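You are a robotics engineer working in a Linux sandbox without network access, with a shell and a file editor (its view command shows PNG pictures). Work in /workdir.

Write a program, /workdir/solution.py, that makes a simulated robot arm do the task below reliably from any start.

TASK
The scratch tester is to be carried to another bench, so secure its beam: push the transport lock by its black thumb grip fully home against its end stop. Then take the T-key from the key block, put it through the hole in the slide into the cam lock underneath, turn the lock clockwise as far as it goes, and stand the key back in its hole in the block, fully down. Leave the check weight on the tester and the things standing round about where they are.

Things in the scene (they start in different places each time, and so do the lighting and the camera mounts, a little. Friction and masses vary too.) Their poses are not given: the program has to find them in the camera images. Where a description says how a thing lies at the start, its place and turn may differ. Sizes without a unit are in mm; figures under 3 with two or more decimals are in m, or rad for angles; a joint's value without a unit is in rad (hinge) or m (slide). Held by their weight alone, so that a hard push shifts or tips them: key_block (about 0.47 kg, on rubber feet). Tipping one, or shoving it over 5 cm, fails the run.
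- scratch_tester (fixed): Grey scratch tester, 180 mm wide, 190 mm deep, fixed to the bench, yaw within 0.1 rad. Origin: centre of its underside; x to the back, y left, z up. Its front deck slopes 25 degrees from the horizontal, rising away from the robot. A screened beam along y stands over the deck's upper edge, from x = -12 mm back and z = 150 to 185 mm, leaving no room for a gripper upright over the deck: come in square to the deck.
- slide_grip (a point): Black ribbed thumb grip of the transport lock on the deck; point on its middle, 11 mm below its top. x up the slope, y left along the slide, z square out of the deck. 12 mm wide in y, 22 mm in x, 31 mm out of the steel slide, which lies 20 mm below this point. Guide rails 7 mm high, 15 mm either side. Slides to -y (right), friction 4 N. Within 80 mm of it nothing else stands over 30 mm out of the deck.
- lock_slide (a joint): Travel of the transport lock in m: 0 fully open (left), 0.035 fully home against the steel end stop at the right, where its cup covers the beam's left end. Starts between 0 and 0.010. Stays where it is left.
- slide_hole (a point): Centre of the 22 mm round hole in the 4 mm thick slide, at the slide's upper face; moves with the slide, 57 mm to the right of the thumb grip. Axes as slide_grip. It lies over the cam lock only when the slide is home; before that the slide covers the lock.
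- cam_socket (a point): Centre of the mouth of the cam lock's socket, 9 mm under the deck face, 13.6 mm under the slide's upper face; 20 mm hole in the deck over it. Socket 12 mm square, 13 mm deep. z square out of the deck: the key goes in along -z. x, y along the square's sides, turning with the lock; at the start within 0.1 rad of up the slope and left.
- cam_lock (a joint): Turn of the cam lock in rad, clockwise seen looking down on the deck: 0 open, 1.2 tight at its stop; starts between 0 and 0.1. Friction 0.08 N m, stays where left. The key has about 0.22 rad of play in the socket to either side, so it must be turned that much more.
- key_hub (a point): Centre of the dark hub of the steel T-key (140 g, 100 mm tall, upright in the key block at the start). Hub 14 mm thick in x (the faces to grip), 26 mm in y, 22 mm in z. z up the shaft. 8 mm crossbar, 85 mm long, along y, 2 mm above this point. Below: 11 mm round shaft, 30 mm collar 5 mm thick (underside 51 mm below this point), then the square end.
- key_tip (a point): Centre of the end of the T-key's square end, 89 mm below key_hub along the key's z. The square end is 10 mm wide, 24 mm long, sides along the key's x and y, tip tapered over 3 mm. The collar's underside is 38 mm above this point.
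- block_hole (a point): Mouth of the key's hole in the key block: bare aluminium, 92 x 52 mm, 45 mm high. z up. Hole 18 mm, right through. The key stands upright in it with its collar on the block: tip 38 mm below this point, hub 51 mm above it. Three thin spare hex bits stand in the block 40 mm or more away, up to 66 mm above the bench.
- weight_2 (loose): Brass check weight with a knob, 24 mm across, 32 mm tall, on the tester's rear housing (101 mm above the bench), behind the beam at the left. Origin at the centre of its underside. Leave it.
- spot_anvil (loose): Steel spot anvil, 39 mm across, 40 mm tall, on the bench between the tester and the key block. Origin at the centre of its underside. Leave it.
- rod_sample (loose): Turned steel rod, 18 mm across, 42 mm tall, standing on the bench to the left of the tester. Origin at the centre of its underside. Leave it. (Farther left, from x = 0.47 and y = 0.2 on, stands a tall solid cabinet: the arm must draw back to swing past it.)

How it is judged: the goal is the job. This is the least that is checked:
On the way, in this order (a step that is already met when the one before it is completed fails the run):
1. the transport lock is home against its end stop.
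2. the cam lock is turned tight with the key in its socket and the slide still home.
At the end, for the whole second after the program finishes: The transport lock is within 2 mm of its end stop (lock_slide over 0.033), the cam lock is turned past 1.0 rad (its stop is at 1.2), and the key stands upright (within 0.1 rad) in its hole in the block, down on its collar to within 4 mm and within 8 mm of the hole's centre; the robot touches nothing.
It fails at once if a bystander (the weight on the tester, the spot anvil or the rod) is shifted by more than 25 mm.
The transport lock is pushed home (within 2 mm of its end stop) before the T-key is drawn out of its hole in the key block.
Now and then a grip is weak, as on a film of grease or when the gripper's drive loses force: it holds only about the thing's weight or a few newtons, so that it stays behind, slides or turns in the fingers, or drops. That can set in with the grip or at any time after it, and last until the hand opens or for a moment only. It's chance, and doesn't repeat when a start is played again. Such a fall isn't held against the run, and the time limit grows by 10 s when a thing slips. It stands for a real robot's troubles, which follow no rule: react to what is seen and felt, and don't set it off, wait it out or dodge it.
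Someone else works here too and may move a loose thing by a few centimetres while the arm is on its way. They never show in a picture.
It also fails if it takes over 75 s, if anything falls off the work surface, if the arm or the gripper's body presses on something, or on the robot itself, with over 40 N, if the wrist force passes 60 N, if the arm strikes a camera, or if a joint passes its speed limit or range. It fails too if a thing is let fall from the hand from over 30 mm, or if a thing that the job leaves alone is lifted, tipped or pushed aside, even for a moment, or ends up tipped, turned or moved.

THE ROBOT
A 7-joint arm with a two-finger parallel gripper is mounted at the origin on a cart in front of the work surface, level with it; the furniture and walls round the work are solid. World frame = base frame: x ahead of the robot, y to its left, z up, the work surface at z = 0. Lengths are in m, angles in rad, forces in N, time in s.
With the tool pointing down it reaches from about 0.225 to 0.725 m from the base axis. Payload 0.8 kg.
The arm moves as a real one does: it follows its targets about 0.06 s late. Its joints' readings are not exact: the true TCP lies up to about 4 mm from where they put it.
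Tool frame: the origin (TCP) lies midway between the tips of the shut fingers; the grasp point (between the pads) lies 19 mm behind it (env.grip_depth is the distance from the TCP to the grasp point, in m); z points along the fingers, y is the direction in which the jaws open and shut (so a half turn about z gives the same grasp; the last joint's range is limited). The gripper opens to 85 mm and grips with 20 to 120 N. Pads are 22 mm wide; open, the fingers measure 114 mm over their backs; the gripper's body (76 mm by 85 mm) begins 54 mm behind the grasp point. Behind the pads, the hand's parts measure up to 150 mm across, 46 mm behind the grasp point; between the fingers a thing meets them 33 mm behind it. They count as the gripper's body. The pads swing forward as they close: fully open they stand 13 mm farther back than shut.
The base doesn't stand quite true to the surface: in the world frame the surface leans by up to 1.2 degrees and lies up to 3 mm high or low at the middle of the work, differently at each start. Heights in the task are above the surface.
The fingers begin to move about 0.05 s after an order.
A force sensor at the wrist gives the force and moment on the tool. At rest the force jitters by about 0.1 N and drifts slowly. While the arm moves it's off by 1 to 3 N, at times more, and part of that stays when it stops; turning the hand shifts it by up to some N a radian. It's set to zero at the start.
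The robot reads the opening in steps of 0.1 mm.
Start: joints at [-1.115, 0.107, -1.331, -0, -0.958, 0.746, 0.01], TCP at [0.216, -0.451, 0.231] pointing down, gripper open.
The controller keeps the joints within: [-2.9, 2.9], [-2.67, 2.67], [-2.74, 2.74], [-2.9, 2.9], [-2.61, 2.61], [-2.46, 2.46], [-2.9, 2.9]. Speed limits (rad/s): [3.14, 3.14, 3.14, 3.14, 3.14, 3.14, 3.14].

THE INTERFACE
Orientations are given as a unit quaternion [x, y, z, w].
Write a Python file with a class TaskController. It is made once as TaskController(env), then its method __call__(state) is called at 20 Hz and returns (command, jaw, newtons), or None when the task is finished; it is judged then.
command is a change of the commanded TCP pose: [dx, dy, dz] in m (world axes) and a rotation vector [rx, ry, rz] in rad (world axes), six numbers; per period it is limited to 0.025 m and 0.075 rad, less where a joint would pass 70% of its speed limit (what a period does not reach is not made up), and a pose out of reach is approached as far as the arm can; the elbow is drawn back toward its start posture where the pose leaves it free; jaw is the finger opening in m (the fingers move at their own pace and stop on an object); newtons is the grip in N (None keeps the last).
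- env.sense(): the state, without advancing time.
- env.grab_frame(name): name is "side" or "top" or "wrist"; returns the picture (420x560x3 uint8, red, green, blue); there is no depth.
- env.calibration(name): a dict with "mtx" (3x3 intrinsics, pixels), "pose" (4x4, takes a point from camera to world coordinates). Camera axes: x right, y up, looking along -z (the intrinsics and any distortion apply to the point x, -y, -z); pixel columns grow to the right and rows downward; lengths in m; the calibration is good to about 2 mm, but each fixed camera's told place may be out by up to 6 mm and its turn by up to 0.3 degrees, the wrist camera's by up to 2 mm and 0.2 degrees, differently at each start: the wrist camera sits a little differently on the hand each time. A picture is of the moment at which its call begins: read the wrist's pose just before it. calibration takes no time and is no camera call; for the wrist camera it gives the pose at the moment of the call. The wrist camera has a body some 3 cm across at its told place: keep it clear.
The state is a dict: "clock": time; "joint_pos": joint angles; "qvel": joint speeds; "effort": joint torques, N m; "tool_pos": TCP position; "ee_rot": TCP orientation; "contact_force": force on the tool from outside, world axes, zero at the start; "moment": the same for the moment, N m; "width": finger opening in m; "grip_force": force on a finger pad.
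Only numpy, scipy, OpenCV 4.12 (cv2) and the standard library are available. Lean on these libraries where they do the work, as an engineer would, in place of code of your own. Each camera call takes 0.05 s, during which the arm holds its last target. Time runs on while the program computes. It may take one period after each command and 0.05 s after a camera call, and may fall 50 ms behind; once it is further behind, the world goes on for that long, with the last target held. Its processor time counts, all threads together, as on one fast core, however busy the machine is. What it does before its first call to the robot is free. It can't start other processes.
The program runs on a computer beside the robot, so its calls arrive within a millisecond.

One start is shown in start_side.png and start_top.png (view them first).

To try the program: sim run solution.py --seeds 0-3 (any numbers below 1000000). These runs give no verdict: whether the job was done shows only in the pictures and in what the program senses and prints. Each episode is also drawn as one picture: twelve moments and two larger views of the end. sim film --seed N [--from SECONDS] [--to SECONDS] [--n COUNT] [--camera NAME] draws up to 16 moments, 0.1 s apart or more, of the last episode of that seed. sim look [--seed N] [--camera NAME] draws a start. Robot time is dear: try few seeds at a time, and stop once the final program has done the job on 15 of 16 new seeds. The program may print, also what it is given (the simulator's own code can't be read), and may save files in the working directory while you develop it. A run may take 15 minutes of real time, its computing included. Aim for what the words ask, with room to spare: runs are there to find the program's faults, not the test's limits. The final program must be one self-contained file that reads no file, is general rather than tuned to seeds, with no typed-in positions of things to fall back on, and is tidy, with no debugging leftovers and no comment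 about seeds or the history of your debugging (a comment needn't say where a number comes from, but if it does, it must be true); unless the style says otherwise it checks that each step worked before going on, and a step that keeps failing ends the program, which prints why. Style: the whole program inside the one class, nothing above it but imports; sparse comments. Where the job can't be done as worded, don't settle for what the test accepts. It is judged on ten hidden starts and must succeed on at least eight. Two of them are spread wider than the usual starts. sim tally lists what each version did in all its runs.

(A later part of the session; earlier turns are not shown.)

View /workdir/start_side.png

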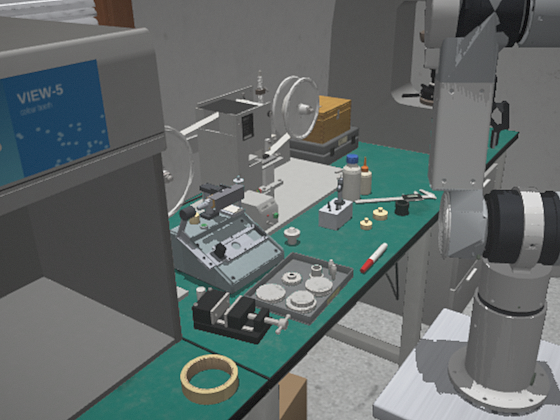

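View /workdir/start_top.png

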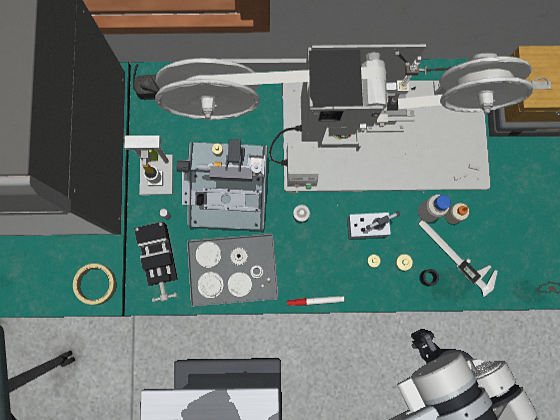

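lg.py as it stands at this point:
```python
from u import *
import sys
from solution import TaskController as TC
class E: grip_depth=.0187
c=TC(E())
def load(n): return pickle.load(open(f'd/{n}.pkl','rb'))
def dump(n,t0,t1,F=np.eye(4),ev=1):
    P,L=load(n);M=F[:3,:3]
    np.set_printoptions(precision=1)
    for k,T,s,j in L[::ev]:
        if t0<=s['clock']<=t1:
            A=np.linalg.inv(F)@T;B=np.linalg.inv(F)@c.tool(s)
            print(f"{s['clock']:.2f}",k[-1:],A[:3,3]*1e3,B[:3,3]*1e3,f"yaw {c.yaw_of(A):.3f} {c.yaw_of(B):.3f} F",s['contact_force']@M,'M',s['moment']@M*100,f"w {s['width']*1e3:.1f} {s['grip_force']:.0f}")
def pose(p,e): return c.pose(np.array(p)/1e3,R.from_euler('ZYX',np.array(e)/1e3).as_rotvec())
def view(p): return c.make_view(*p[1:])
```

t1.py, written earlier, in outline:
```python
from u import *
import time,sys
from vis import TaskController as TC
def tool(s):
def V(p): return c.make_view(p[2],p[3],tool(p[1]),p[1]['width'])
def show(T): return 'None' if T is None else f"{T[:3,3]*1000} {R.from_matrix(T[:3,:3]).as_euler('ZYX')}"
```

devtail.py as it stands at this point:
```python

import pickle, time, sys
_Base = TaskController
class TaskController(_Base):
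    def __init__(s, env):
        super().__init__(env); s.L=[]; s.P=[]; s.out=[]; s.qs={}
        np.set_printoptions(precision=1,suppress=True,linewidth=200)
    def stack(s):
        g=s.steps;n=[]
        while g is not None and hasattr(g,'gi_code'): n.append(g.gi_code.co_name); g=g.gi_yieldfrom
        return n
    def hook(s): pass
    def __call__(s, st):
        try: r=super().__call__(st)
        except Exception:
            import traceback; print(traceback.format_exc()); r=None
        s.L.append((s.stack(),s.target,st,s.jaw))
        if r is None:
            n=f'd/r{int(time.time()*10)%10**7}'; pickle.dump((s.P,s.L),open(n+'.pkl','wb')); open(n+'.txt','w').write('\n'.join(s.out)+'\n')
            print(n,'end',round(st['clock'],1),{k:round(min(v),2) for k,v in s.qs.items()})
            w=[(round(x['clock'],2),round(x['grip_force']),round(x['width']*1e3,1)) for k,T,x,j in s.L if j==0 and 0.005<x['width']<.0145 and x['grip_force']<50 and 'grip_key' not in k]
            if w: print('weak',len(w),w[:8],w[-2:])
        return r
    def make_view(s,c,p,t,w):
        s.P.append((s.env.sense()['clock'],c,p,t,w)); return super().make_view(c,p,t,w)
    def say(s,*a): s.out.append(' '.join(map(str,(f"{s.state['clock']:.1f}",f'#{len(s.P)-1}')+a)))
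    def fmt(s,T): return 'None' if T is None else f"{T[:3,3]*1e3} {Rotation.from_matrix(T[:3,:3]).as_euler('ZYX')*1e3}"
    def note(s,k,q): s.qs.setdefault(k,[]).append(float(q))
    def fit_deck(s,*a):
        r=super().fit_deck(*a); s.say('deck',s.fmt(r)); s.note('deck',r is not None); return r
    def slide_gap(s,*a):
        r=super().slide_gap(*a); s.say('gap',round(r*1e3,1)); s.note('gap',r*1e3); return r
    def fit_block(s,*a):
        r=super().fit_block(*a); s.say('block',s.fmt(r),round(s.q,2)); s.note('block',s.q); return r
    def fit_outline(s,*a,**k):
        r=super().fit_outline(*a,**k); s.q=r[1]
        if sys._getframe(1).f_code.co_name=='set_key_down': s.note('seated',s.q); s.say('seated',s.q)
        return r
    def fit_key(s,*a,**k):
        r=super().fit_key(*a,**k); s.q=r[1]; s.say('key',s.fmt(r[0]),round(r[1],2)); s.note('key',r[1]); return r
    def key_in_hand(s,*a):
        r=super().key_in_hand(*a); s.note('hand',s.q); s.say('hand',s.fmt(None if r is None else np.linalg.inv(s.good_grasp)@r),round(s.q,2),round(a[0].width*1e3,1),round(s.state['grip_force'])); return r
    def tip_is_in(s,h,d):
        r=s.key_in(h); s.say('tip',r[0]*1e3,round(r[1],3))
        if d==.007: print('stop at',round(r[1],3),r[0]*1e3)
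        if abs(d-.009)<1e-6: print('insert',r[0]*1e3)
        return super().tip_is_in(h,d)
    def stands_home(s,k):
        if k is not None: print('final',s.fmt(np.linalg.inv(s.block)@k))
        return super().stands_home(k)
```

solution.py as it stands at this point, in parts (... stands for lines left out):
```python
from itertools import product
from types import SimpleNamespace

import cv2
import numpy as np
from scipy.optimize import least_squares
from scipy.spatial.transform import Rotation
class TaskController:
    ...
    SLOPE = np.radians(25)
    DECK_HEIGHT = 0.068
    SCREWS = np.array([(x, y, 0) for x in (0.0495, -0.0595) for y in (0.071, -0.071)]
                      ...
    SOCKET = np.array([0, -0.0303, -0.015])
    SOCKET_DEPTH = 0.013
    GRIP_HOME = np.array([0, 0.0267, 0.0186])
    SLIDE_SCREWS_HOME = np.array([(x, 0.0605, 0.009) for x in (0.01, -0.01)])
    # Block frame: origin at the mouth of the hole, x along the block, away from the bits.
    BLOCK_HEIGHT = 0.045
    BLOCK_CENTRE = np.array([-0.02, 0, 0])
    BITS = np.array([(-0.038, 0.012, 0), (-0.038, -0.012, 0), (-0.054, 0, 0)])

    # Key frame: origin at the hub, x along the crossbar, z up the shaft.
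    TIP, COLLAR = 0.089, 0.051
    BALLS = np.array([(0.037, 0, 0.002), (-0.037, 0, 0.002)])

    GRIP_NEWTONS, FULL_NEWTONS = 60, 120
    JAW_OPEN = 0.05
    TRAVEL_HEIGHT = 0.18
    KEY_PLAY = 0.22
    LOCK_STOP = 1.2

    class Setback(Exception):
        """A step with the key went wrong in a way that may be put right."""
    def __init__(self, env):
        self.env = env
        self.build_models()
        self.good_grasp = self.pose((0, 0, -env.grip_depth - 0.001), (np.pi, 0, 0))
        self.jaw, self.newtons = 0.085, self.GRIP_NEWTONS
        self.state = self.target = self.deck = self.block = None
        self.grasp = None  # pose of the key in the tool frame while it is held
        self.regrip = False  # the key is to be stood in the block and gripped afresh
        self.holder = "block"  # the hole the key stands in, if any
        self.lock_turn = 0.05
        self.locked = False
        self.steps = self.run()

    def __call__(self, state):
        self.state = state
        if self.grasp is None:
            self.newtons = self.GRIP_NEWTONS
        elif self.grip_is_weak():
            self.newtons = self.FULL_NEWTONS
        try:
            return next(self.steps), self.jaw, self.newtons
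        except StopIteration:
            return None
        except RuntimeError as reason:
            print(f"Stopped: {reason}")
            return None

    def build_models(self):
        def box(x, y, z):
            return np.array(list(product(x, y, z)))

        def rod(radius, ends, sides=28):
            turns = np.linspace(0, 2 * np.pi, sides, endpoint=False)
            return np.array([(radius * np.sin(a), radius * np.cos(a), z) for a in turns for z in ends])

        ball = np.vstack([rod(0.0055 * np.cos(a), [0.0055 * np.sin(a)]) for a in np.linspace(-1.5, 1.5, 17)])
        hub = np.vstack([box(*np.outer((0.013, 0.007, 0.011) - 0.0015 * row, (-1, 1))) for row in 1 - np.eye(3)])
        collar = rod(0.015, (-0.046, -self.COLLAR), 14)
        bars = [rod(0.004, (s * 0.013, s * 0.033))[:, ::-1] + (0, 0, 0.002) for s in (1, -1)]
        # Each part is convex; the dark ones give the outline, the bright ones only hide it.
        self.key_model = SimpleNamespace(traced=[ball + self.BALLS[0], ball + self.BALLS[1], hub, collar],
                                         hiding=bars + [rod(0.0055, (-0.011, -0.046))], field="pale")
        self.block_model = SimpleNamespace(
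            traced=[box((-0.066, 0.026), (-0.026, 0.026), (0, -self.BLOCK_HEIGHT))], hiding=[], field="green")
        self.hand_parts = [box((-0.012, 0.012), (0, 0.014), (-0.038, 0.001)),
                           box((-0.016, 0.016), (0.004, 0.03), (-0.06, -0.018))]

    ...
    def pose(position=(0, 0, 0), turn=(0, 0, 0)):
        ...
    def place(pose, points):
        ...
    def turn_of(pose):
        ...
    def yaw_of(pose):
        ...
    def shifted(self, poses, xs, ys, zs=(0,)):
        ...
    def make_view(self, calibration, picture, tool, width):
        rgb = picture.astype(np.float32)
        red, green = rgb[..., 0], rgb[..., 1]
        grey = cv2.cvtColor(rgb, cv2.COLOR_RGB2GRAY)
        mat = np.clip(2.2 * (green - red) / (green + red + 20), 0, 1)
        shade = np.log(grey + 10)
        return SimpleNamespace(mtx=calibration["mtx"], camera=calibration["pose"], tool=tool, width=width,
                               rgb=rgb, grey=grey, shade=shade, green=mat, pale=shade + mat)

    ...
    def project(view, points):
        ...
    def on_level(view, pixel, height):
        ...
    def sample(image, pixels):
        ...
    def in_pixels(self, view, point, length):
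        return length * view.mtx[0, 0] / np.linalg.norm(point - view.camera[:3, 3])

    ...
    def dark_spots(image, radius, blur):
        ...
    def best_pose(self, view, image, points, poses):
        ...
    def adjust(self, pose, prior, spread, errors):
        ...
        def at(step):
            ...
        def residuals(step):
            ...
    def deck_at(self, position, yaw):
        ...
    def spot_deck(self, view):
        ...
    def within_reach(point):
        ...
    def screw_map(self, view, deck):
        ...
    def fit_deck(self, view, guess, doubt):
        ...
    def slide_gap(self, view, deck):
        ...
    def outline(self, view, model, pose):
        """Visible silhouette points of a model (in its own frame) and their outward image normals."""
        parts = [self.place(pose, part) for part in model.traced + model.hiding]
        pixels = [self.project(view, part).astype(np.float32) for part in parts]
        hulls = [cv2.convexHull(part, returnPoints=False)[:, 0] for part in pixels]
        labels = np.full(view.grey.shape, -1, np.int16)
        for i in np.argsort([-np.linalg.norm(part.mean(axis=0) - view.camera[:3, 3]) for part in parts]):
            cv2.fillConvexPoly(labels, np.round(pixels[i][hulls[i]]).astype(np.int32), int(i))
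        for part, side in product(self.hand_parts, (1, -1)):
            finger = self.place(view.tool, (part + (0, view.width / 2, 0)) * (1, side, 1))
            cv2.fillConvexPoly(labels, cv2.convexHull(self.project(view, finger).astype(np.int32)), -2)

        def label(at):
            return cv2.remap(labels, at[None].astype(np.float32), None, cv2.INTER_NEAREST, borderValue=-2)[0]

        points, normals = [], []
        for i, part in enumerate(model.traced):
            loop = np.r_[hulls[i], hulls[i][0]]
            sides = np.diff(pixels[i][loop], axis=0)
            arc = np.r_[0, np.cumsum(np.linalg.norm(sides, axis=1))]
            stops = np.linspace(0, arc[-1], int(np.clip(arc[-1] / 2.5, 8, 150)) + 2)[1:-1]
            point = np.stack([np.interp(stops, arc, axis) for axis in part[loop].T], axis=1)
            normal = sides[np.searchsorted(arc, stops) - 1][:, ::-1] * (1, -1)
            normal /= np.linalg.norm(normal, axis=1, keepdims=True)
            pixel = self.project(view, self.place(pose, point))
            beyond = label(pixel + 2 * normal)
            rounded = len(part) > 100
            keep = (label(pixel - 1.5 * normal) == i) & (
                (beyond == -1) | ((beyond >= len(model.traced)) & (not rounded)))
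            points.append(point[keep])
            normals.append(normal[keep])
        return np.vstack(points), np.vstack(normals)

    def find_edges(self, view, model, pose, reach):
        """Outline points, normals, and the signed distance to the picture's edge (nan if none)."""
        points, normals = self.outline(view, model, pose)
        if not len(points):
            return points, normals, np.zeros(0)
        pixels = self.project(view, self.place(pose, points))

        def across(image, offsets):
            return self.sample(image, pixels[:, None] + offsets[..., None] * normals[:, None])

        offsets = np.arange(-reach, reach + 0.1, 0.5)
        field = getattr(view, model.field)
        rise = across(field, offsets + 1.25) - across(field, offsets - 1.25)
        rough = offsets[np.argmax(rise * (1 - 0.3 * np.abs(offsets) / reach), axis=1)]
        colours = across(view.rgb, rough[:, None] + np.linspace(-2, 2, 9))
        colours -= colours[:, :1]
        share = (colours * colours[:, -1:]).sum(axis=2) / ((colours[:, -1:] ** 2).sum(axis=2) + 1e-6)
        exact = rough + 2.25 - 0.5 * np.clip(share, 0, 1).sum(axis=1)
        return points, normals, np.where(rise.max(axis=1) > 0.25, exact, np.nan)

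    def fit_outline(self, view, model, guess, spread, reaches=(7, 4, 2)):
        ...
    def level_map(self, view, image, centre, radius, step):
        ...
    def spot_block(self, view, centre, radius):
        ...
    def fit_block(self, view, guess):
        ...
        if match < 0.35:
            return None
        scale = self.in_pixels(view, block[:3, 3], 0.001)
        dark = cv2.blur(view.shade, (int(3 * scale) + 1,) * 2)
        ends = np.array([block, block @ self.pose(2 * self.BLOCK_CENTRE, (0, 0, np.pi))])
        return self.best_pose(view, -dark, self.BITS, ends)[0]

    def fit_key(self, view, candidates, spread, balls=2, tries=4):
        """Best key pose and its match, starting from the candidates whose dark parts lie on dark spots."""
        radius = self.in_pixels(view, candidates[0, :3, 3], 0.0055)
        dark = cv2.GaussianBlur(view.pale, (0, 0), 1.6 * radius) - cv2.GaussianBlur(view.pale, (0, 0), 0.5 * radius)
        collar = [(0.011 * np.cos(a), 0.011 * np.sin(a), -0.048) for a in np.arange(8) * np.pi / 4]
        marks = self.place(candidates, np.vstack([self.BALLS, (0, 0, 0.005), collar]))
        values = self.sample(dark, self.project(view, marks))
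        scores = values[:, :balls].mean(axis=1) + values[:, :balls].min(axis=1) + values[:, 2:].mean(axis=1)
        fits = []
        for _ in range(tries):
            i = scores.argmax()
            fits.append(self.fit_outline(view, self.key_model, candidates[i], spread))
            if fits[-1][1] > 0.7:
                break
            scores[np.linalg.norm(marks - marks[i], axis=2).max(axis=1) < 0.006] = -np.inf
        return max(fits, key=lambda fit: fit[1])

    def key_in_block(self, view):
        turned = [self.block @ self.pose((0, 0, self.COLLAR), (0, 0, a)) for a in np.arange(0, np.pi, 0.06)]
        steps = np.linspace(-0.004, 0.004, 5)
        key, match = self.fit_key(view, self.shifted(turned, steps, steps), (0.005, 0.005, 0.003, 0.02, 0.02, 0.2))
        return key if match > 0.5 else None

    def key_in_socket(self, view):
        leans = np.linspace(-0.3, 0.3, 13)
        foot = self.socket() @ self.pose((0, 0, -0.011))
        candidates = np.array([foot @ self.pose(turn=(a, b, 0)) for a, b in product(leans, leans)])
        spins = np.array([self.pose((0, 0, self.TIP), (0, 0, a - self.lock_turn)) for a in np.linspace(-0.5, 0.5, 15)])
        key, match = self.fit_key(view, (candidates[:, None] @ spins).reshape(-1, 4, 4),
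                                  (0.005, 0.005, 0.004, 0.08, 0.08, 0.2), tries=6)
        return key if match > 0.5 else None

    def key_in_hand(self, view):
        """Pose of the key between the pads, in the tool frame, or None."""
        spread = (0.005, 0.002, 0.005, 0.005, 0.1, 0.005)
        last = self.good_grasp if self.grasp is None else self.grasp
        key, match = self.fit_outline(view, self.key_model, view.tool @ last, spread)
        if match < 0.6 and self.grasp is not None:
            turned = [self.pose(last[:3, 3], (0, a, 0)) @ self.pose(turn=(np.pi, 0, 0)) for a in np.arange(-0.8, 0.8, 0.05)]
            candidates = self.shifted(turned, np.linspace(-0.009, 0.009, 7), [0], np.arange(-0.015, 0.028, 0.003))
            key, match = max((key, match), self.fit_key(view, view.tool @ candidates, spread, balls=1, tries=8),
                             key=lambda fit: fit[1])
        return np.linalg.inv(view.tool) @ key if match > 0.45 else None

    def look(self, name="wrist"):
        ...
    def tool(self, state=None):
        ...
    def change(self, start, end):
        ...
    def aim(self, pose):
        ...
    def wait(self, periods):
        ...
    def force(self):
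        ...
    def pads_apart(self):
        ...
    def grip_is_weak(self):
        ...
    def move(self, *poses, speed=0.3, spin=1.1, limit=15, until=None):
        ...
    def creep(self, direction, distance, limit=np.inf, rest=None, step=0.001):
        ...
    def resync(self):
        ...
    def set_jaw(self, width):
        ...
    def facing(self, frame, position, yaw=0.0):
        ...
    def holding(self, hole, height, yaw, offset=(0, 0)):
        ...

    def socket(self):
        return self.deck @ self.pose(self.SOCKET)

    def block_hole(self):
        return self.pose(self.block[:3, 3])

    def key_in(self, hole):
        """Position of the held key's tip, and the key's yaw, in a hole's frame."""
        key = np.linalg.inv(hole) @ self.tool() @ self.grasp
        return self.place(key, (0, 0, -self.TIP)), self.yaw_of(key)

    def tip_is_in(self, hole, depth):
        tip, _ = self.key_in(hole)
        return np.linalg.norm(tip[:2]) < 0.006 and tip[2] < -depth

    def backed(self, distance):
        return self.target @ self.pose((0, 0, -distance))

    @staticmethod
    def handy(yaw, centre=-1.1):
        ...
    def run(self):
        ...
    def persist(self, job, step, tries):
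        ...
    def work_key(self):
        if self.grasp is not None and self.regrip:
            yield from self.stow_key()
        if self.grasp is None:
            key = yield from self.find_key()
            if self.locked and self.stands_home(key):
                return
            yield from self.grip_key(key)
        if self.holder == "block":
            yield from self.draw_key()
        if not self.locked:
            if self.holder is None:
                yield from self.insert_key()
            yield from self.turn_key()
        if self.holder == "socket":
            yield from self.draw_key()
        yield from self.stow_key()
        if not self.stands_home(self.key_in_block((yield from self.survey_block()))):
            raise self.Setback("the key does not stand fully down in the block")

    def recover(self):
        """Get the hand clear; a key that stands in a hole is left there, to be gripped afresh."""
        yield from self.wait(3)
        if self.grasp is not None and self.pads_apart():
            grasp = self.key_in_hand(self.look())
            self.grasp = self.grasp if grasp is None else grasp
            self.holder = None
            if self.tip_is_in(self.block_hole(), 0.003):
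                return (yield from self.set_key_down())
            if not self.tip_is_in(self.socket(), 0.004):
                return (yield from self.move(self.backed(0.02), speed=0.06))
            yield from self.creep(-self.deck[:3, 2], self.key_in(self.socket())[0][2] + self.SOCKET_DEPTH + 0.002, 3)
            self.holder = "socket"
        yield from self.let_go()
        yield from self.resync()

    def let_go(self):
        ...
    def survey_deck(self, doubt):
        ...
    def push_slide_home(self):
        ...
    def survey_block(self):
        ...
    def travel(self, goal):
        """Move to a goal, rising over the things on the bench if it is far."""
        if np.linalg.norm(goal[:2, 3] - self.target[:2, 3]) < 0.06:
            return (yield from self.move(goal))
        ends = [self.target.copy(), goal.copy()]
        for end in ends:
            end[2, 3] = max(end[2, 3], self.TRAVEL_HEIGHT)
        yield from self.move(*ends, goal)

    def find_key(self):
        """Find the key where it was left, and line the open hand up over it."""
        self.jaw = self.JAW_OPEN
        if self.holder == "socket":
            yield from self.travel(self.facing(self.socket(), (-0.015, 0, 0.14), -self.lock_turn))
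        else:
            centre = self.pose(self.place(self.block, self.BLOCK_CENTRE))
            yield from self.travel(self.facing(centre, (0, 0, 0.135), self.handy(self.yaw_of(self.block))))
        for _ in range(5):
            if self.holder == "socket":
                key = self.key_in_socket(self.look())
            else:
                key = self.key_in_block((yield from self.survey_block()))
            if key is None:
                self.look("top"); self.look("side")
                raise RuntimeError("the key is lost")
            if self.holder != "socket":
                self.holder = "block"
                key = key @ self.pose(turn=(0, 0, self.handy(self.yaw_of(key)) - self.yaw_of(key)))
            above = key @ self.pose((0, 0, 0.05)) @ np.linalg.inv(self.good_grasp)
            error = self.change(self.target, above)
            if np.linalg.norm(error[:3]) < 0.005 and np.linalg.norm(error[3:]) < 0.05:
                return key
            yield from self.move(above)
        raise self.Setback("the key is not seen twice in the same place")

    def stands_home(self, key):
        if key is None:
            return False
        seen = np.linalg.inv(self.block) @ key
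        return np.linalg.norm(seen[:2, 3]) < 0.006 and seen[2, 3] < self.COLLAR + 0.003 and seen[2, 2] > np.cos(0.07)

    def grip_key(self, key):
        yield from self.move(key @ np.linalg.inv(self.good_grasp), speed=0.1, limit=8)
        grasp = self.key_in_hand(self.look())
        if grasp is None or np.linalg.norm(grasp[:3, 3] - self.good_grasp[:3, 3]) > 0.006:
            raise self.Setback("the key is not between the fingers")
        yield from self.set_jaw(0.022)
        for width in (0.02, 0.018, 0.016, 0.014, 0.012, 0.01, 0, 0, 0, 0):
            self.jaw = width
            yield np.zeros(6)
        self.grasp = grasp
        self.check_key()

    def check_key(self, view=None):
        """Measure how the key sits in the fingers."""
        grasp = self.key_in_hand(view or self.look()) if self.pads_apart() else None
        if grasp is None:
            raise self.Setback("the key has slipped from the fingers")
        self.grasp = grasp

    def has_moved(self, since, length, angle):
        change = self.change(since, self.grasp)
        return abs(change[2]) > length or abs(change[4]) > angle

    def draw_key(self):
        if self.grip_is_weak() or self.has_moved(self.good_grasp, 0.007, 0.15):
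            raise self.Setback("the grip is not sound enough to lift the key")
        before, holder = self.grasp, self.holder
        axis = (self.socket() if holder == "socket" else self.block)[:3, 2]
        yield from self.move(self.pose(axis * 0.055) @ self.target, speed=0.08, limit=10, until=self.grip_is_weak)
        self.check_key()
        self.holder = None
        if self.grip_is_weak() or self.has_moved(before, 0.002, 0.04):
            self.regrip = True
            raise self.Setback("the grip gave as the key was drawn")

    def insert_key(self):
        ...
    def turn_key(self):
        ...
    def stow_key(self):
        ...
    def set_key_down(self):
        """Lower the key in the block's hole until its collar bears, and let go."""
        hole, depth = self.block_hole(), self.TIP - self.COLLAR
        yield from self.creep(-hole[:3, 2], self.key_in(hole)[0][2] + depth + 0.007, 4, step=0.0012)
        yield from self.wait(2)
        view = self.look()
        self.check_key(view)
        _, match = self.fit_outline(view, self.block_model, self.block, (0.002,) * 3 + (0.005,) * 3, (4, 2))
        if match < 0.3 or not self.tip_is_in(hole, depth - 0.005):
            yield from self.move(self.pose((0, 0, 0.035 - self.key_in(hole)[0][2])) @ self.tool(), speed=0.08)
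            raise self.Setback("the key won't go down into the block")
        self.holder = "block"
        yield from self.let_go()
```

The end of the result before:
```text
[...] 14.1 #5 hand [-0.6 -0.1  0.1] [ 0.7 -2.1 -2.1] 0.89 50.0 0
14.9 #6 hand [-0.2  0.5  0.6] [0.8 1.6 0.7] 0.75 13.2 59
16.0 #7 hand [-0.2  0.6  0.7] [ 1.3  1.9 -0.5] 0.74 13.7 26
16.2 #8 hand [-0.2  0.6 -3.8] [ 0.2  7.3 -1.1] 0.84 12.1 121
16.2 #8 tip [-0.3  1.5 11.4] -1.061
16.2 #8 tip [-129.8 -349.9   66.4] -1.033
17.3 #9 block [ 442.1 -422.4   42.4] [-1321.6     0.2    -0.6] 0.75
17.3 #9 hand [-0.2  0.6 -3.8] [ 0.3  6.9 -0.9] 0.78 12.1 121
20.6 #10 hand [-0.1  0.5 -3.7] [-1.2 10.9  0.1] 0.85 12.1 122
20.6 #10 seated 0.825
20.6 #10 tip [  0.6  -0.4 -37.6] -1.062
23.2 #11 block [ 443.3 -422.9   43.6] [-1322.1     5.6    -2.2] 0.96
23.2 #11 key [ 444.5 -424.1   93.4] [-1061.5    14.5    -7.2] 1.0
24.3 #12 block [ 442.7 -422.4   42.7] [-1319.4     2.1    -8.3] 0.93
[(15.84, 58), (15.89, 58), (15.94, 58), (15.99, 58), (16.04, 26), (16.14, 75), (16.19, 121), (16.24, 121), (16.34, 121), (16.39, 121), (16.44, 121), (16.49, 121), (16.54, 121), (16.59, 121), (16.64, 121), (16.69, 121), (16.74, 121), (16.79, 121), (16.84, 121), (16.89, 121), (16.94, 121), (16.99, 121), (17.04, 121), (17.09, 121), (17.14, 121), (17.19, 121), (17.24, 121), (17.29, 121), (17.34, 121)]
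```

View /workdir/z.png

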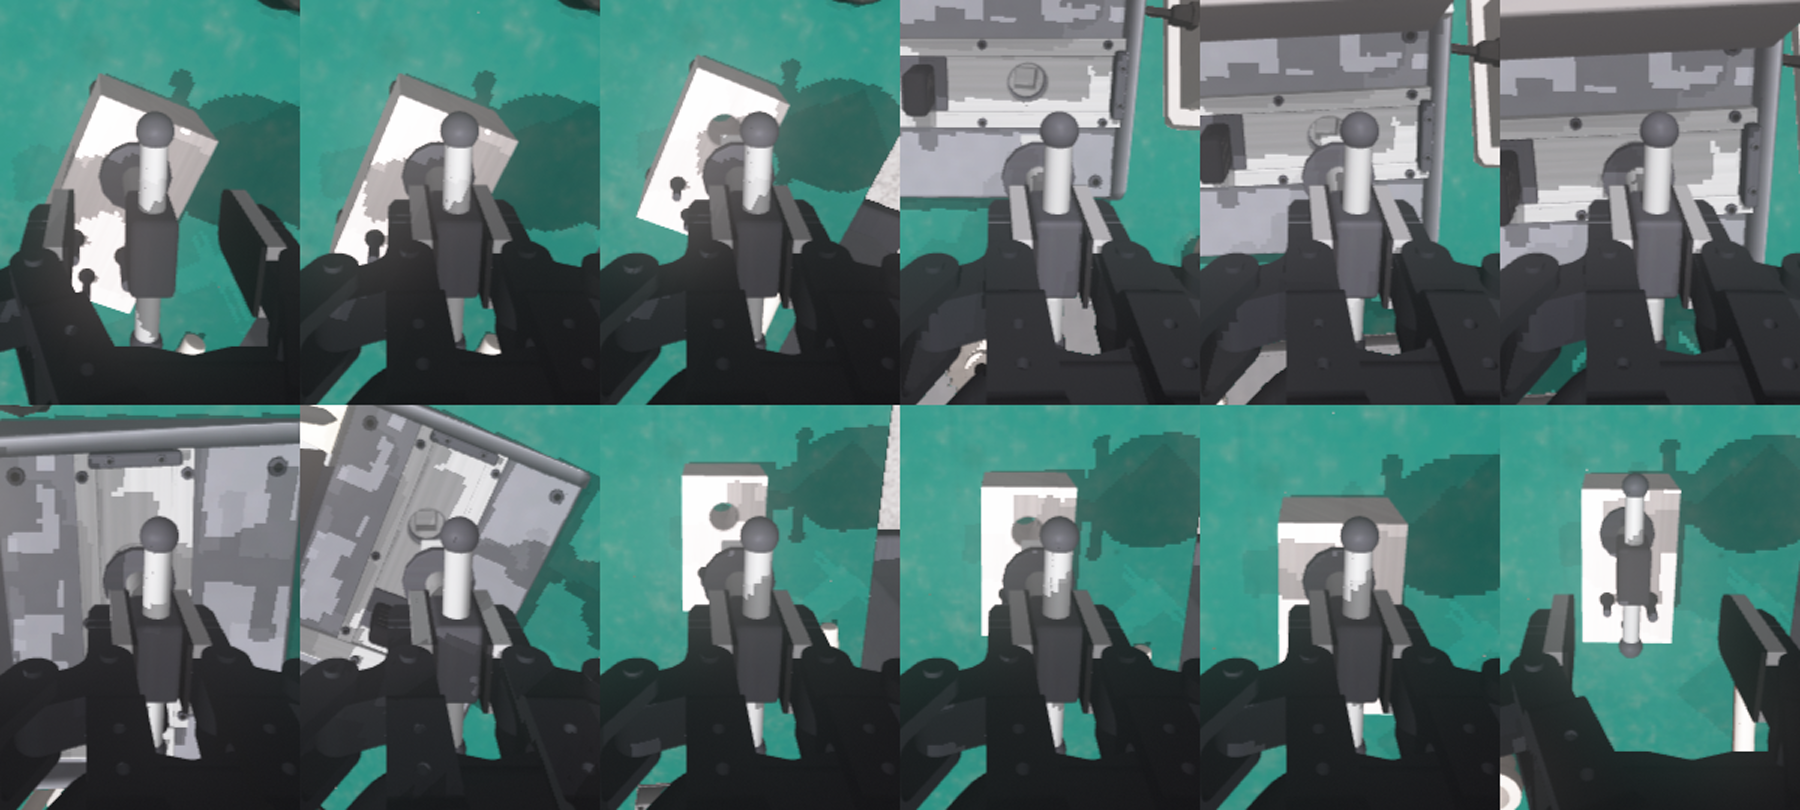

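```bash
cd /workdir; cp solution.py v2.py; cat > ed.py <<'E'
s=open('solution.py').read()
def rep(a,b):
    global s
    assert s.count(a)==1,(s.count(a),a); s=s.replace(a,b)
def between(a,b,new):
    global s
    i=s.index(a);j=s.index(b,i) if b else len(s);s=s[:i]+new+s[j:]
def done(): open('solution.py','w').write(s)
E
python3 - <<'E'
from ed import *
rep('''        if self.grasp is None:
            self.newtons = self.GRIP_NEWTONS
        elif self.grip_is_weak():
            self.newtons = self.FULL_NEWTONS
''','')
rep("self.jaw, self.newtons\n","self.jaw, self.GRIP_NEWTONS\n")
rep("    GRIP_NEWTONS, FULL_NEWTONS = 60, 120\n","    GRIP_NEWTONS = 60\n")
rep("        self.jaw, self.newtons = 0.085, self.GRIP_NEWTONS\n","        self.jaw = 0.085\n")
rep('''                           box((-0.016, 0.016), (0.004, 0.03), (-0.06, -0.018))]''','''                           box((-0.016, 0.016), (0.004, 0.03), (-0.06, -0.018)),
                           box((-0.019, 0.019), (0, 0.03), (-0.08, -0.05)),
                           box((-0.016, 0.016), (-0.04, 0.04), (-0.1, -0.068))]''')
rep("rise.max(axis=1) > 0.25","rise.max(axis=1) > 0.17")
between("    def fit_key(","    def key_in_block(",'''    def roundness(self, view, radius):
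        """How much each pixel looks like the middle of a dark disc, whatever its contrast."""
        smooth = cv2.GaussianBlur(view.pale, (0, 0), 0.15 * radius)
        total = np.zeros_like(smooth)
        for angle in np.arange(12) * np.pi / 6:
            outer, inner = (np.roll(smooth, np.round(share * radius * np.array((np.cos(angle), np.sin(angle)))).astype(int), (0, 1))
                            for share in (1.35, 0.65))
            total += np.clip((outer - inner) / 0.25, -1, 1) / 12
        return cv2.GaussianBlur(total, (0, 0), 0.15 * radius)

    def fit_key(self, view, candidates, spread, balls=2, tries=5):
        """Best key pose and its match, starting from the candidates whose balls and collar look likeliest."""
        discs = self.roundness(view, self.in_pixels(view, candidates[:, :3, 3].mean(axis=0), 0.0055))
        ring = np.array([(np.cos(a), np.sin(a), 0) for a in np.arange(12) * np.pi / 6])
        inner = ring * 0.012 + (0, 0, -0.0485)

        def seen(image, points):
            return self.sample(image, self.project(view, self.place(candidates, points)))

        collar = seen(view.pale, inner)
        rims = [np.clip((seen(view.pale, inner + step) - collar) / 0.25, -1, 1).mean(axis=1)
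                for step in (ring * 0.006, (0, 0, 0.007), (0, 0, -0.007))]
        scores = 2 * seen(discs, self.BALLS[:balls]).mean(axis=1) + np.maximum(rims[0], (rims[1] + rims[2]) / 2)
        ends = self.place(candidates, np.vstack([self.BALLS, (0, 0, -self.COLLAR)]))
        fits = []
        for _ in range(tries):
            i = scores.argmax()
            fits.append(self.fit_outline(view, self.key_model, candidates[i], spread))
            if fits[-1][1] > 0.8:
                break
            scores[np.linalg.norm(ends - ends[i], axis=2).max(axis=1) < 0.005] = -np.inf
        return max(fits, key=lambda fit: fit[1])

    def key_anywhere(self, view):
        """The key in any attitude, from pairs of dark discs a crossbar apart, or None."""
        discs = self.roundness(view, 0.0055 * view.mtx[0, 0] / (view.camera[2, 3] - 0.02))
        rows, columns = np.nonzero((discs == cv2.dilate(discs, np.ones((7, 7)))) & (discs > 0.35))
        order = np.argsort(-discs[rows, columns])[:40]
        eye = view.camera[:3, 3]
        rays = [self.on_level(view, pixel, 0) - eye for pixel in zip(columns[order], rows[order])]
        rolls = np.array([self.pose(turn=(a, 0, 0)) @ self.pose((0, 0, -0.002)) for a in np.linspace(-1.9, 1.9, 39)])
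        candidates = []
        for (a, b), slant in product(combinations(rays, 2), (0, 0.04, -0.04, 0.08, -0.08)):
            ends = np.array([a * (1 + slant / 2), b * (1 - slant / 2)])
            ends = eye + ends * 2 * self.BALLS[0, 0] / np.linalg.norm(ends[0] - ends[1])
            bar = ends[0] - ends[1]
            if -0.01 < ends[:, 2].min() and ends[:, 2].max() < 0.16:
                turn = Rotation.from_euler("ZY", (np.arctan2(bar[1], bar[0]), -np.arcsin(bar[2] / np.linalg.norm(bar))))
                candidates.append(self.pose(ends.mean(axis=0), turn.as_rotvec()) @ rolls)
        if not candidates:
            return None
        key, match = self.fit_key(view, np.concatenate(candidates)[:30000], (0.01, 0.01, 0.01, 0.2, 0.1, 0.1), tries=12)
        return key if match > 0.65 else None

''')
rep("from itertools import product","from itertools import combinations, product")
between("    def key_in_hand(","    def look(",'''    def key_in_hand(self, view, expected):
        """Pose of the key between the pads, in the tool frame, or None."""
        by_hub = self.is_hub_grasp(expected)
        spread = (0.005, 0.002, 0.005, 0.005, 0.1, 0.005) if by_hub else (0.005, 0.005, 0.005, 0.08, 0.03, 0.15)
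        fits = [self.fit_outline(view, self.key_model, view.tool @ expected, spread)]
        if fits[0][1] < 0.6 and by_hub:
            turned = [self.good_grasp @ self.pose(turn=(0, a, 0)) for a in np.arange(-0.75, 0.76, 0.05)]
            candidates = self.shifted(turned, np.linspace(-0.01, 0.01, 11), [expected[1, 3]], np.arange(-0.015, 0.028, 0.003))
            fits.append(self.fit_key(view, view.tool @ candidates, spread, balls=1))
        key, match = max(fits, key=lambda fit: fit[1])
        return np.linalg.inv(view.tool) @ key if match > 0.5 else None

    @staticmethod
    def is_hub_grasp(grasp):
        return grasp[2, 2] < -0.65

''')
rep("grasp = self.key_in_hand(self.look())\n            self.grasp","grasp = self.key_in_hand(self.look(), self.grasp)\n            self.grasp")
rep("self.key_in_hand(view or self.look())","self.key_in_hand(view or self.look(), self.grasp)")
between("    def grip_key(","    def check_key(",'''    def grip_key(self, key):
        yield from self.move(key @ np.linalg.inv(self.good_grasp), speed=0.1, limit=8)
        grasp = self.key_in_hand(self.look(), self.good_grasp)
        if grasp is None or np.linalg.norm(grasp[:3, 3] - self.good_grasp[:3, 3]) > 0.006:
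            raise self.Setback("the key is not between the fingers")
        yield from self.close_on(grasp)

    def close_on(self, grasp):
        yield from self.set_jaw(0.022)
        for width in (0.02, 0.018, 0.016, 0.014, 0.012, 0.01, 0, 0, 0, 0):
            self.jaw = width
            yield np.zeros(6)
        if self.state["width"] > 0.016:
            raise self.Setback("the fingers caught the key askew")
        self.grasp = grasp
        self.check_key()

''')
rep('''        if self.grasp is not None and self.regrip:
            yield from self.stow_key()
''','''        if self.grasp is None and self.holder is None:
            yield from self.pick_up_fallen_key()
        if self.grasp is not None and self.regrip:
            yield from self.stow_key() if self.is_hub_grasp(self.grasp) else self.stand_key_up()
''')
rep('''                self.look("top"); self.look("side")
                raise RuntimeError("the key is lost")
            if self.holder != "socket":
                self.holder = "block"
''','''                self.holder = None
                raise self.Setback("the key is not in the hole it was left in")
            if self.holder == "block":
''')
rep('''        if np.linalg.norm(goal[:2, 3] - self.target[:2, 3]) < 0.06:''','''        change = self.change(self.target, goal)
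        if np.linalg.norm(change[:2]) < 0.06 and np.linalg.norm(change[3:5]) < 0.3:''')
rep('''    def tip_is_in(self, hole, depth):
        tip, _ = self.key_in(hole)
''','''    def tip_is_in(self, hole, depth, key=None):
        tip, _ = self.key_in(hole, key)
''')
rep('''    def key_in(self, hole):
        """Position of the held key's tip, and the key's yaw, in a hole's frame."""
        key = np.linalg.inv(hole) @ self.tool() @ self.grasp
''','''    def key_in(self, hole, key=None):
        """Position of the key's tip, and the key's yaw, in a hole's frame; by default of the held key."""
        key = np.linalg.inv(hole) @ (self.tool() @ self.grasp if key is None else key)
''')
rep('''        _, match = self.fit_outline(view, self.block_model, self.block, (0.002,) * 3 + (0.005,) * 3, (4, 2))
        if match < 0.3 or not''','''        _, match = self.fit_outline(view, self.block_model, self.block, (0.002,) * 3 + (0.005,) * 3, (4, 2))
        if (match < 0.3 and self.is_hub_grasp(self.grasp)) or not''')
import ed
ed.s+='''
    def upright_over(self, point, height, back=0.0):
        """Hand pointing down with its last joint in mid-range, `back` short of a point."""
        bearing = np.arctan2(point[1], point[0])
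        return self.facing(self.pose((*point[:2], height), (0, 0, bearing)), (-back, 0, 0))

    def search_for_key(self):
        self.jaw = self.JAW_OPEN
        front = self.place(self.deck, (-0.08, -0.03, 0))
        block = self.block[:3, 3]
        for point in (self.target[:3, 3], (front + block) / 2, front, block):
            yield from self.travel(self.upright_over(point, 0.21, 0.04))
            key = self.key_anywhere(self.look())
            if key is not None:
                return key
        raise RuntimeError("the key has fallen and can't be found")

    def shaft_grip(self, key):
        """Tool pose that pinches a lying key's shaft, leaning toward the hub."""
        shaft, point = key[:3, 2], self.place(key, (0, 0, -0.03))
        bearing = np.arctan2(point[1], point[0])
        swing = (np.arctan2(shaft[1], shaft[0]) - bearing + np.pi) % (2 * np.pi) - np.pi
        lean = np.clip(0.43 - np.arcsin(shaft[2]), -0.3, 0.65)
        frame = self.pose(point, (0, 0, bearing + np.clip(swing, -2.78, 2.78))) @ self.pose(turn=(0, lean, 0))
        return self.facing(frame, (0, 0, -0.004))

    def pick_up_fallen_key(self):
        key = yield from self.search_for_key()
        for name, hole in (("block", self.block_hole()), ("socket", self.socket())):
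            if self.tip_is_in(hole, 0.004, key):
                self.holder = name
                return
        self.jaw = 0.034
        yield from self.travel(self.shaft_grip(key) @ self.pose((0, 0, -0.06)))
        key, match = self.fit_outline(self.look(), self.key_model, key, (0.008,) * 3 + (0.1,) * 3, (12, 7, 4, 2))
        if match < 0.5:
            raise self.Setback("the fallen key is not where it was seen")
        grip = self.shaft_grip(key)
        yield from self.move(grip @ self.pose((0, 0, -0.035)))
        yield from self.move(grip @ self.pose((0, 0, -0.008)), speed=0.05, limit=6)
        if (yield from self.creep(grip[:3, 2], 0.013, 3)):
            yield from self.move(self.pose((0, 0, 0.002)) @ self.tool())
        yield from self.close_on(np.linalg.inv(self.tool()) @ key)
        self.regrip = True
        yield from self.move(self.pose((0, 0, 0.06)) @ self.target, speed=0.15)

    def stand_key_up(self):
        """Stand a key held by its shaft in the block, coming in low across the block's width."""
        yield from self.travel(self.upright_over(self.target[:3, 3], self.TRAVEL_HEIGHT))
        heading = self.handy(self.yaw_of(self.block) + np.pi / 2, -0.3)
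        yield from self.move(self.facing(self.block_hole() @ self.pose(turn=(0, 0, heading)), (-0.09, 0, 0.135)))
        yield from self.resync()
        self.check_key((yield from self.survey_block()))
        hole = self.block_hole()
        fingers = self.holding(hole, 0, 0)[:3, 2]
        yaw = heading - np.arctan2(fingers[1], fingers[0])
        yield from self.move(self.holding(hole, 0.07, yaw), self.holding(hole, 0.03, yaw))
        self.check_key()
        for offset in ((0, 0), (0.004, 0), (-0.004, 0), (0, 0.004), (0, -0.004)):
            yield from self.move(self.holding(hole, 0.006, yaw, offset), speed=0.06, limit=8)
            if not (yield from self.creep(-hole[:3, 2], 0.016, 4)):
                return (yield from self.set_key_down())
        raise self.Setback("the key won't go into the block")
'''
done()
E
sed -i 's/def tip_is_in(s,h,d):/def tip_is_in(s,h,d,k=None):/; s/r=s.key_in(h); s.say/r=s.key_in(h,k); s.say/; s/super().tip_is_in(h,d)/super().tip_is_in(h,d,k)/; s/and .grip_key. not in k\]/and "grip_key" not in k and "close_on" not in k and x["clock"]>5]/' devtail.py
cat > t6.py <<'E'
from lg import *
from t1 import show
import t1,glob,time,re;t1.c=c
ims=[];bad=0;qs=[]
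ofk=c.fit_key
for f in sorted(glob.glob('d/r22[45]*.txt')):
    P,L=load(f[2:-4]);row=[]
    for l in open(f):
        w=l.split();i=int(w[1][1:]);v=view(P[i])
        if w[2]=='hand':
            K,q=c.fit_outline(v,c.key_model,v.tool@c.good_grasp,(.005,.002,.005,.005,.1,.005));qs.append(q)
            t=time.time();G=c.key_in_hand(v,c.good_grasp@c.pose((.004,0,-.018),(0,.4,0)));t=time.time()-t
            e=99 if G is None else np.linalg.norm(c.place(v.tool@G,[0,0,-.089])-c.place(K,[0,0,-.089]))*1e3
            row.append(f'{q:.2f}/{e:.1f}')
            if (e>2 or q<.65) and len(ims)<12: ims.append(t1.draw(v,[(c.key_model,K if G is None else v.tool@G)],100,3)[50:600,170:470])
        if w[2]=='block':
            x=np.array(re.findall(r'-?\d+\.\d*',l.split('block')[1])[:6],float);c.block=pose(x[:3],x[3:])
            if v.width>.03:
                K=c.key_in_block(v);t=time.time();A=c.key_anywhere(v);t=time.time()-t
                row.append('[K%s A%s]'%(K is not None,'None' if A is None else round(np.linalg.norm(A[:3,3]-K[:3,3])*1e3,1)))
    print(f,' '.join(row),round(t,2))
print(np.percentile(qs,[0,5,50]))
while len(ims)<12: ims.append(np.zeros((550,300,3),np.uint8))
save('z.png',np.vstack([np.hstack(ims[:6]),np.hstack(ims[6:])]))
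E
python3 t6.py
```

View /workdir/z.png

```text
d/r2245875.txt [KTrue ANone] [KTrue A6.2] 0.98/0.0 0.98/0.0 0.94/0.0 0.98/99.0 0.94/9.8 0.92/0.0 0.98/0.1 0.98/20.3 0.90/0.0 0.98/0.1 0.98/0.0 [KTrue ANone] 0.49
d/r2245883.txt [KTrue ANone] [KTrue A0.0] 0.94/0.0 0.98/6.5 0.98/0.0 0.98/13.4 0.98/10.8 0.98/0.0 0.88/0.1 0.96/99.0 0.92/0.0 0.98/99.0 0.98/0.0 [KTrue A0.0] 0.32
d/r2245900.txt [KTrue A0.1] [KTrue A0.0] 0.96/0.0 1.00/0.0 1.00/0.0 0.98/14.1 0.96/20.8 0.96/10.3 0.92/0.1 1.00/99.0 0.94/0.0 1.00/0.0 1.00/0.0 [KTrue A0.0] 0.22
d/r2246055.txt [KTrue ANone] [KTrue ANone] 0.92/0.0 1.00/0.0 1.00/0.0 0.98/0.0 1.00/0.3 [KTrue ANone] [KTrue ANone] 0.91/0.0 1.00/0.0 1.00/0.0 1.00/12.5 0.96/99.0 0.90/0.0 0.96/1.1 0.98/99.0 0.94/0.0 0.98/0.0 1.00/0.0 [KTrue ANone] 0.43
d/r2246267.txt [KTrue ANone] [KTrue ANone] 0.98/0.0 1.00/0.0 0.98/19.1 1.00/0.0 0.84/0.0 1.00/0.0 0.98/0.0 0.98/0.0 0.94/0.0 0.98/0.0 1.00/0.0 [KTrue A0.0] 0.2
d/r2246278.txt [KTrue ANone] [KTrue ANone] 0.92/0.0 0.98/0.1 0.94/23.4 0.98/0.8 0.94/0.2 0.84/0.4 0.98/0.1 0.92/99.0 0.92/0.1 0.90/1.0 0.98/0.1 [KTrue A6.8] 0.41
d/r2246370.txt [KTrue ANone] [KTrue ANone] 0.98/0.0 1.00/99.0 1.00/0.0 0.98/0.0 1.00/0.0 1.00/99.0 [KTrue ANone] [KTrue A10.9] 0.98/0.0 1.00/0.0 0.98/0.0 1.00/0.0 1.00/0.0 1.00/0.0 0.94/0.0 1.00/0.0 0.92/0.0 1.00/0.1 1.00/99.0 [KTrue A0.0] 0.2
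d/r2246406.txt [KTrue ANone] [KTrue A0.0] 0.91/0.0 0.98/0.1 1.00/99.0 0.96/99.0 0.94/0.0 0.96/0.1 0.96/0.2 0.96/99.0 0.96/0.0 1.00/0.0 1.00/0.1 [KTrue A0.0] 0.2
[0.8367 0.9    0.9796]
```

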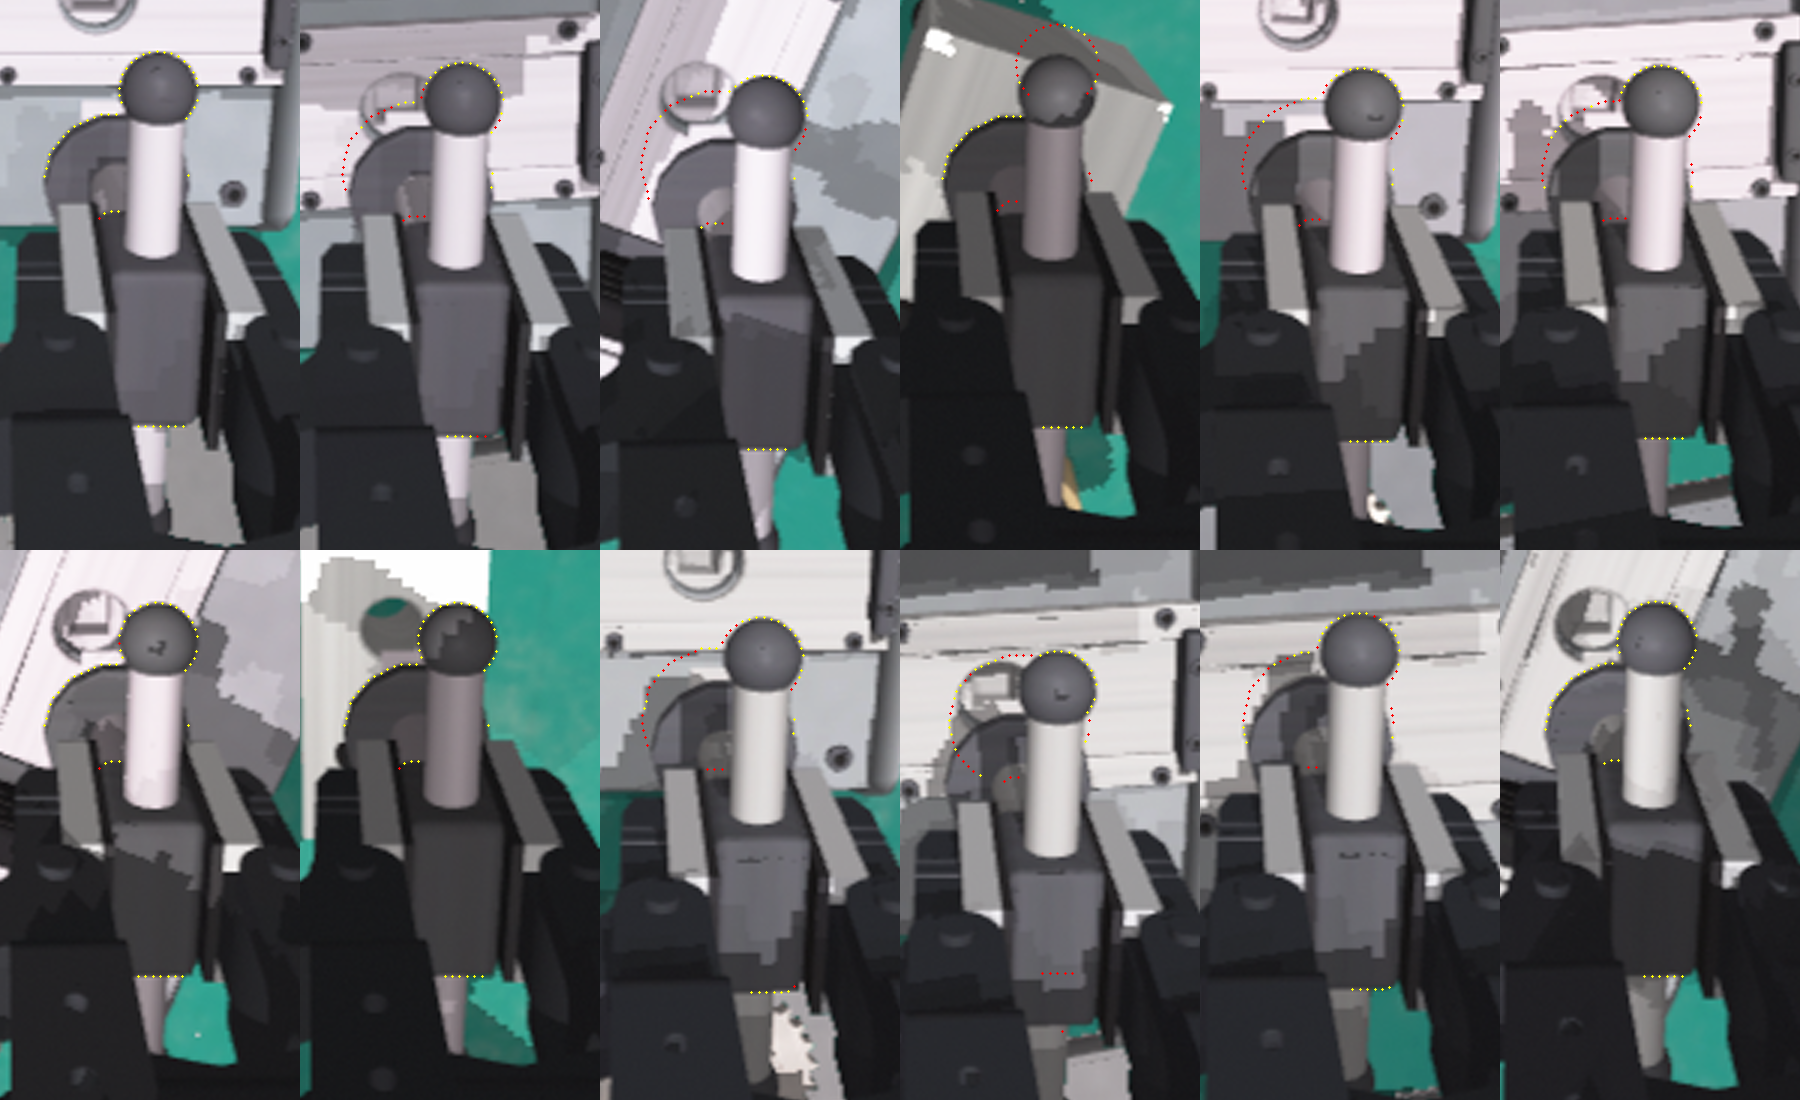

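```bash
cd /workdir; python3 - <<'E'
from ed import *
between("    def roundness(","        rows, columns = np.nonzero((discs",'''    def roundness(self, view, pixels, radius):
        """How much each pixel looks like the middle of a dark disc, whatever its contrast."""
        smooth = cv2.GaussianBlur(view.pale, (0, 0), 0.8)
        spokes = [radius * way for way in self.RING[:, :2]]
        return np.mean([np.clip((self.sample(smooth, pixels + 1.3 * spoke) - self.sample(smooth, pixels + 0.6 * spoke)) / 0.25,
                                -1, 1) for spoke in spokes], axis=0)

    def fit_key(self, view, candidates, spread, balls=2, shortlist=25):
        """Best key pose and its match: candidates are ranked by balls and collar, then by outline, then fitted."""
        def seen(points):
            return self.sample(np.where(view.hand, np.float32("nan"), view.pale),
                               self.project(view, self.place(candidates, points)))

        ends = self.place(candidates, np.vstack([self.BALLS, (0, 0, -self.COLLAR)]))
        discs = self.roundness(view, self.project(view, ends[:, :balls]), self.in_pixels(view, ends[:, :balls], 0.0055))
        collar = self.RING * 0.012 + (0, 0, -0.0485)
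        rim, above, below = (np.nan_to_num(np.clip((seen(collar + step) - seen(collar)) / 0.25, -1, 1)).mean(axis=1)
                             for step in (self.RING * 0.006, (0, 0, 0.007), (0, 0, -0.007)))
        scores = discs.mean(axis=1) + np.maximum(rim, (above + below) / 2)
        ranked = []
        while len(ranked) < shortlist and np.isfinite(scores.max()):
            i = scores.argmax()
            gaps = self.find_edges(view, self.key_model, candidates[i], 5)[2]
            ranked.append((np.nansum(np.exp(-(gaps / 3) ** 2)) / max(len(gaps), 40), i))
            scores[np.linalg.norm(ends - ends[i], axis=2).max(axis=1) < 0.004] = -np.inf
        fits = []
        for _, i in sorted(ranked, reverse=True)[:8]:
            fits.append(self.fit_outline(view, self.key_model, candidates[i], spread))
            if fits[-1][1] > 0.85:
                break
        return max(fits, key=lambda fit: fit[1])

    def key_anywhere(self, view):
        """The key in any attitude, from pairs of dark discs a crossbar apart, or None."""
        everywhere = np.indices(view.pale.shape, np.float32)[::-1].transpose(1, 2, 0)
        discs = np.max([self.roundness(view, everywhere, 0.0055 * view.mtx[0, 0] / (view.camera[2, 3] - height))
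                        for height in (0.01, 0.09)], axis=0)
        discs = cv2.GaussianBlur(discs * ~view.hand, (0, 0), 1)
''')
rep("(0.01, 0.01, 0.01, 0.2, 0.1, 0.1), tries=12)","(0.01, 0.01, 0.01, 0.2, 0.1, 0.1),\n                                  shortlist=80)")
rep("return key if match > 0.65 else None","return key if match > 0.7 else None")
rep("(0.005, 0.005, 0.004, 0.08, 0.08, 0.2), tries=6)","(0.005, 0.005, 0.004, 0.08, 0.08, 0.2), shortlist=50)")
rep("fits[0][1] < 0.6 and","fits[0][1] < 0.8 and")
rep("spread, balls=1))","spread, balls=1, shortlist=80))")
rep("np.linalg.inv(view.tool) @ key if match > 0.5 else None","np.linalg.inv(view.tool) @ key if match > 0.6 else None")
rep('''        return length * view.mtx[0, 0] / np.linalg.norm(point - view.camera[:3, 3])''','''        return length * view.mtx[0, 0] / np.linalg.norm(point - view.camera[:3, 3], axis=-1, keepdims=point.ndim > 1)''')
rep('''        for part, side in product(self.hand_parts, (1, -1)):
            finger = self.place(view.tool, (part + (0, view.width / 2, 0)) * (1, side, 1))
            cv2.fillConvexPoly(labels, cv2.convexHull(self.project(view, finger).astype(np.int32)), -2)
''','''        labels[view.hand] = -2
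''')
rep('''        return SimpleNamespace(mtx=calibration["mtx"], camera=calibration["pose"], tool=tool, width=width,
                               rgb=rgb, grey=grey, shade=shade, green=mat, pale=shade + mat)
''','''        view = SimpleNamespace(mtx=calibration["mtx"], camera=calibration["pose"], tool=tool, width=width,
                               rgb=rgb, grey=grey, shade=shade, green=mat, pale=shade + mat)
        hand = np.zeros(grey.shape, np.uint8)
        for part, side in product(self.hand_parts, (1, -1)):
            corners = self.project(view, self.place(tool, (part + (0, width / 2, 0)) * (1, side, 1)))
            cv2.fillConvexPoly(hand, cv2.convexHull(corners.astype(np.int32)), 1)
        view.hand = hand > 0
        return view
''')
rep('''-0.037, 0, 0.002)])
''','''-0.037, 0, 0.002)])
    RING = np.array([(np.cos(a), np.sin(a), 0) for a in np.arange(12) * np.pi / 6])
''')
done()
E
python3 t6.py
```

```text
d/r2245875.txt [KTrue A0.1] [KTrue A0.0] 0.98/0.0 0.98/0.0 0.94/0.0 0.98/0.1 0.94/0.0 0.92/0.1 0.98/0.0 0.98/0.0 0.90/0.0 0.98/0.0 0.98/0.0 [KTrue A0.0] 0.72
d/r2245883.txt [KTrue A0.2] [KTrue A0.0] 0.94/0.0 0.98/0.0 0.98/0.0 0.98/0.0 0.98/0.0 0.98/0.0 0.88/0.0 0.96/1.5 0.92/0.0 0.98/0.0 0.98/0.0 [KTrue A0.0] 0.61
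d/r2245900.txt [KTrue A0.0] [KTrue A0.0] 0.96/0.0 1.00/0.0 1.00/0.0 0.98/0.0 0.96/0.0 0.96/0.0 0.92/0.1 1.00/0.0 0.94/0.0 1.00/0.0 1.00/0.0 [KTrue A0.0] 0.73
d/r2246055.txt [KTrue A0.0] [KTrue A0.0] 0.92/0.0 1.00/0.0 1.00/0.0 0.98/0.0 1.00/0.1 [KTrue A0.1] [KTrue A0.0] 0.91/0.0 1.00/0.0 1.00/0.0 1.00/0.5 0.96/0.3 0.90/0.0 0.96/0.1 0.98/0.0 0.94/0.0 0.98/0.0 1.00/0.0 [KTrue A0.0] 0.63
d/r2246267.txt [KTrue A0.0] [KTrue A0.0] 0.98/0.0 1.00/0.0 0.98/0.0 1.00/0.0 0.84/0.0 1.00/0.0 0.98/0.0 0.98/0.0 0.94/0.0 0.98/0.0 1.00/0.0 [KTrue A0.0] 0.65
d/r2246278.txt [KTrue A0.1] [KTrue A0.0] 0.92/0.0 0.98/0.1 0.94/0.7 0.98/0.0 0.94/0.2 0.84/0.1 0.98/0.9 0.92/0.1 0.92/0.1 0.90/0.9 0.98/0.4 [KTrue A0.0] 0.66
d/r2246370.txt [KTrue A0.0] [KTrue A0.0] 0.98/0.0 1.00/0.0 1.00/0.0 0.98/0.0 1.00/0.0 1.00/0.0 [KTrue A0.0] [KTrue A0.0] 0.98/0.0 1.00/0.0 0.98/0.0 1.00/0.0 1.00/0.0 1.00/0.0 0.94/0.0 1.00/0.0 0.92/0.0 1.00/0.0 1.00/0.0 [KTrue A0.0] 0.67
d/r2246406.txt [KTrue A0.1] [KTrue A0.0] 0.91/0.0 0.98/0.1 1.00/0.0 0.96/0.0 0.94/0.0 0.96/0.1 0.96/0.1 0.96/0.0 0.96/0.0 1.00/0.0 1.00/0.0 [KTrue A0.0] 0.67
[0.8367 0.9    0.9796]
```

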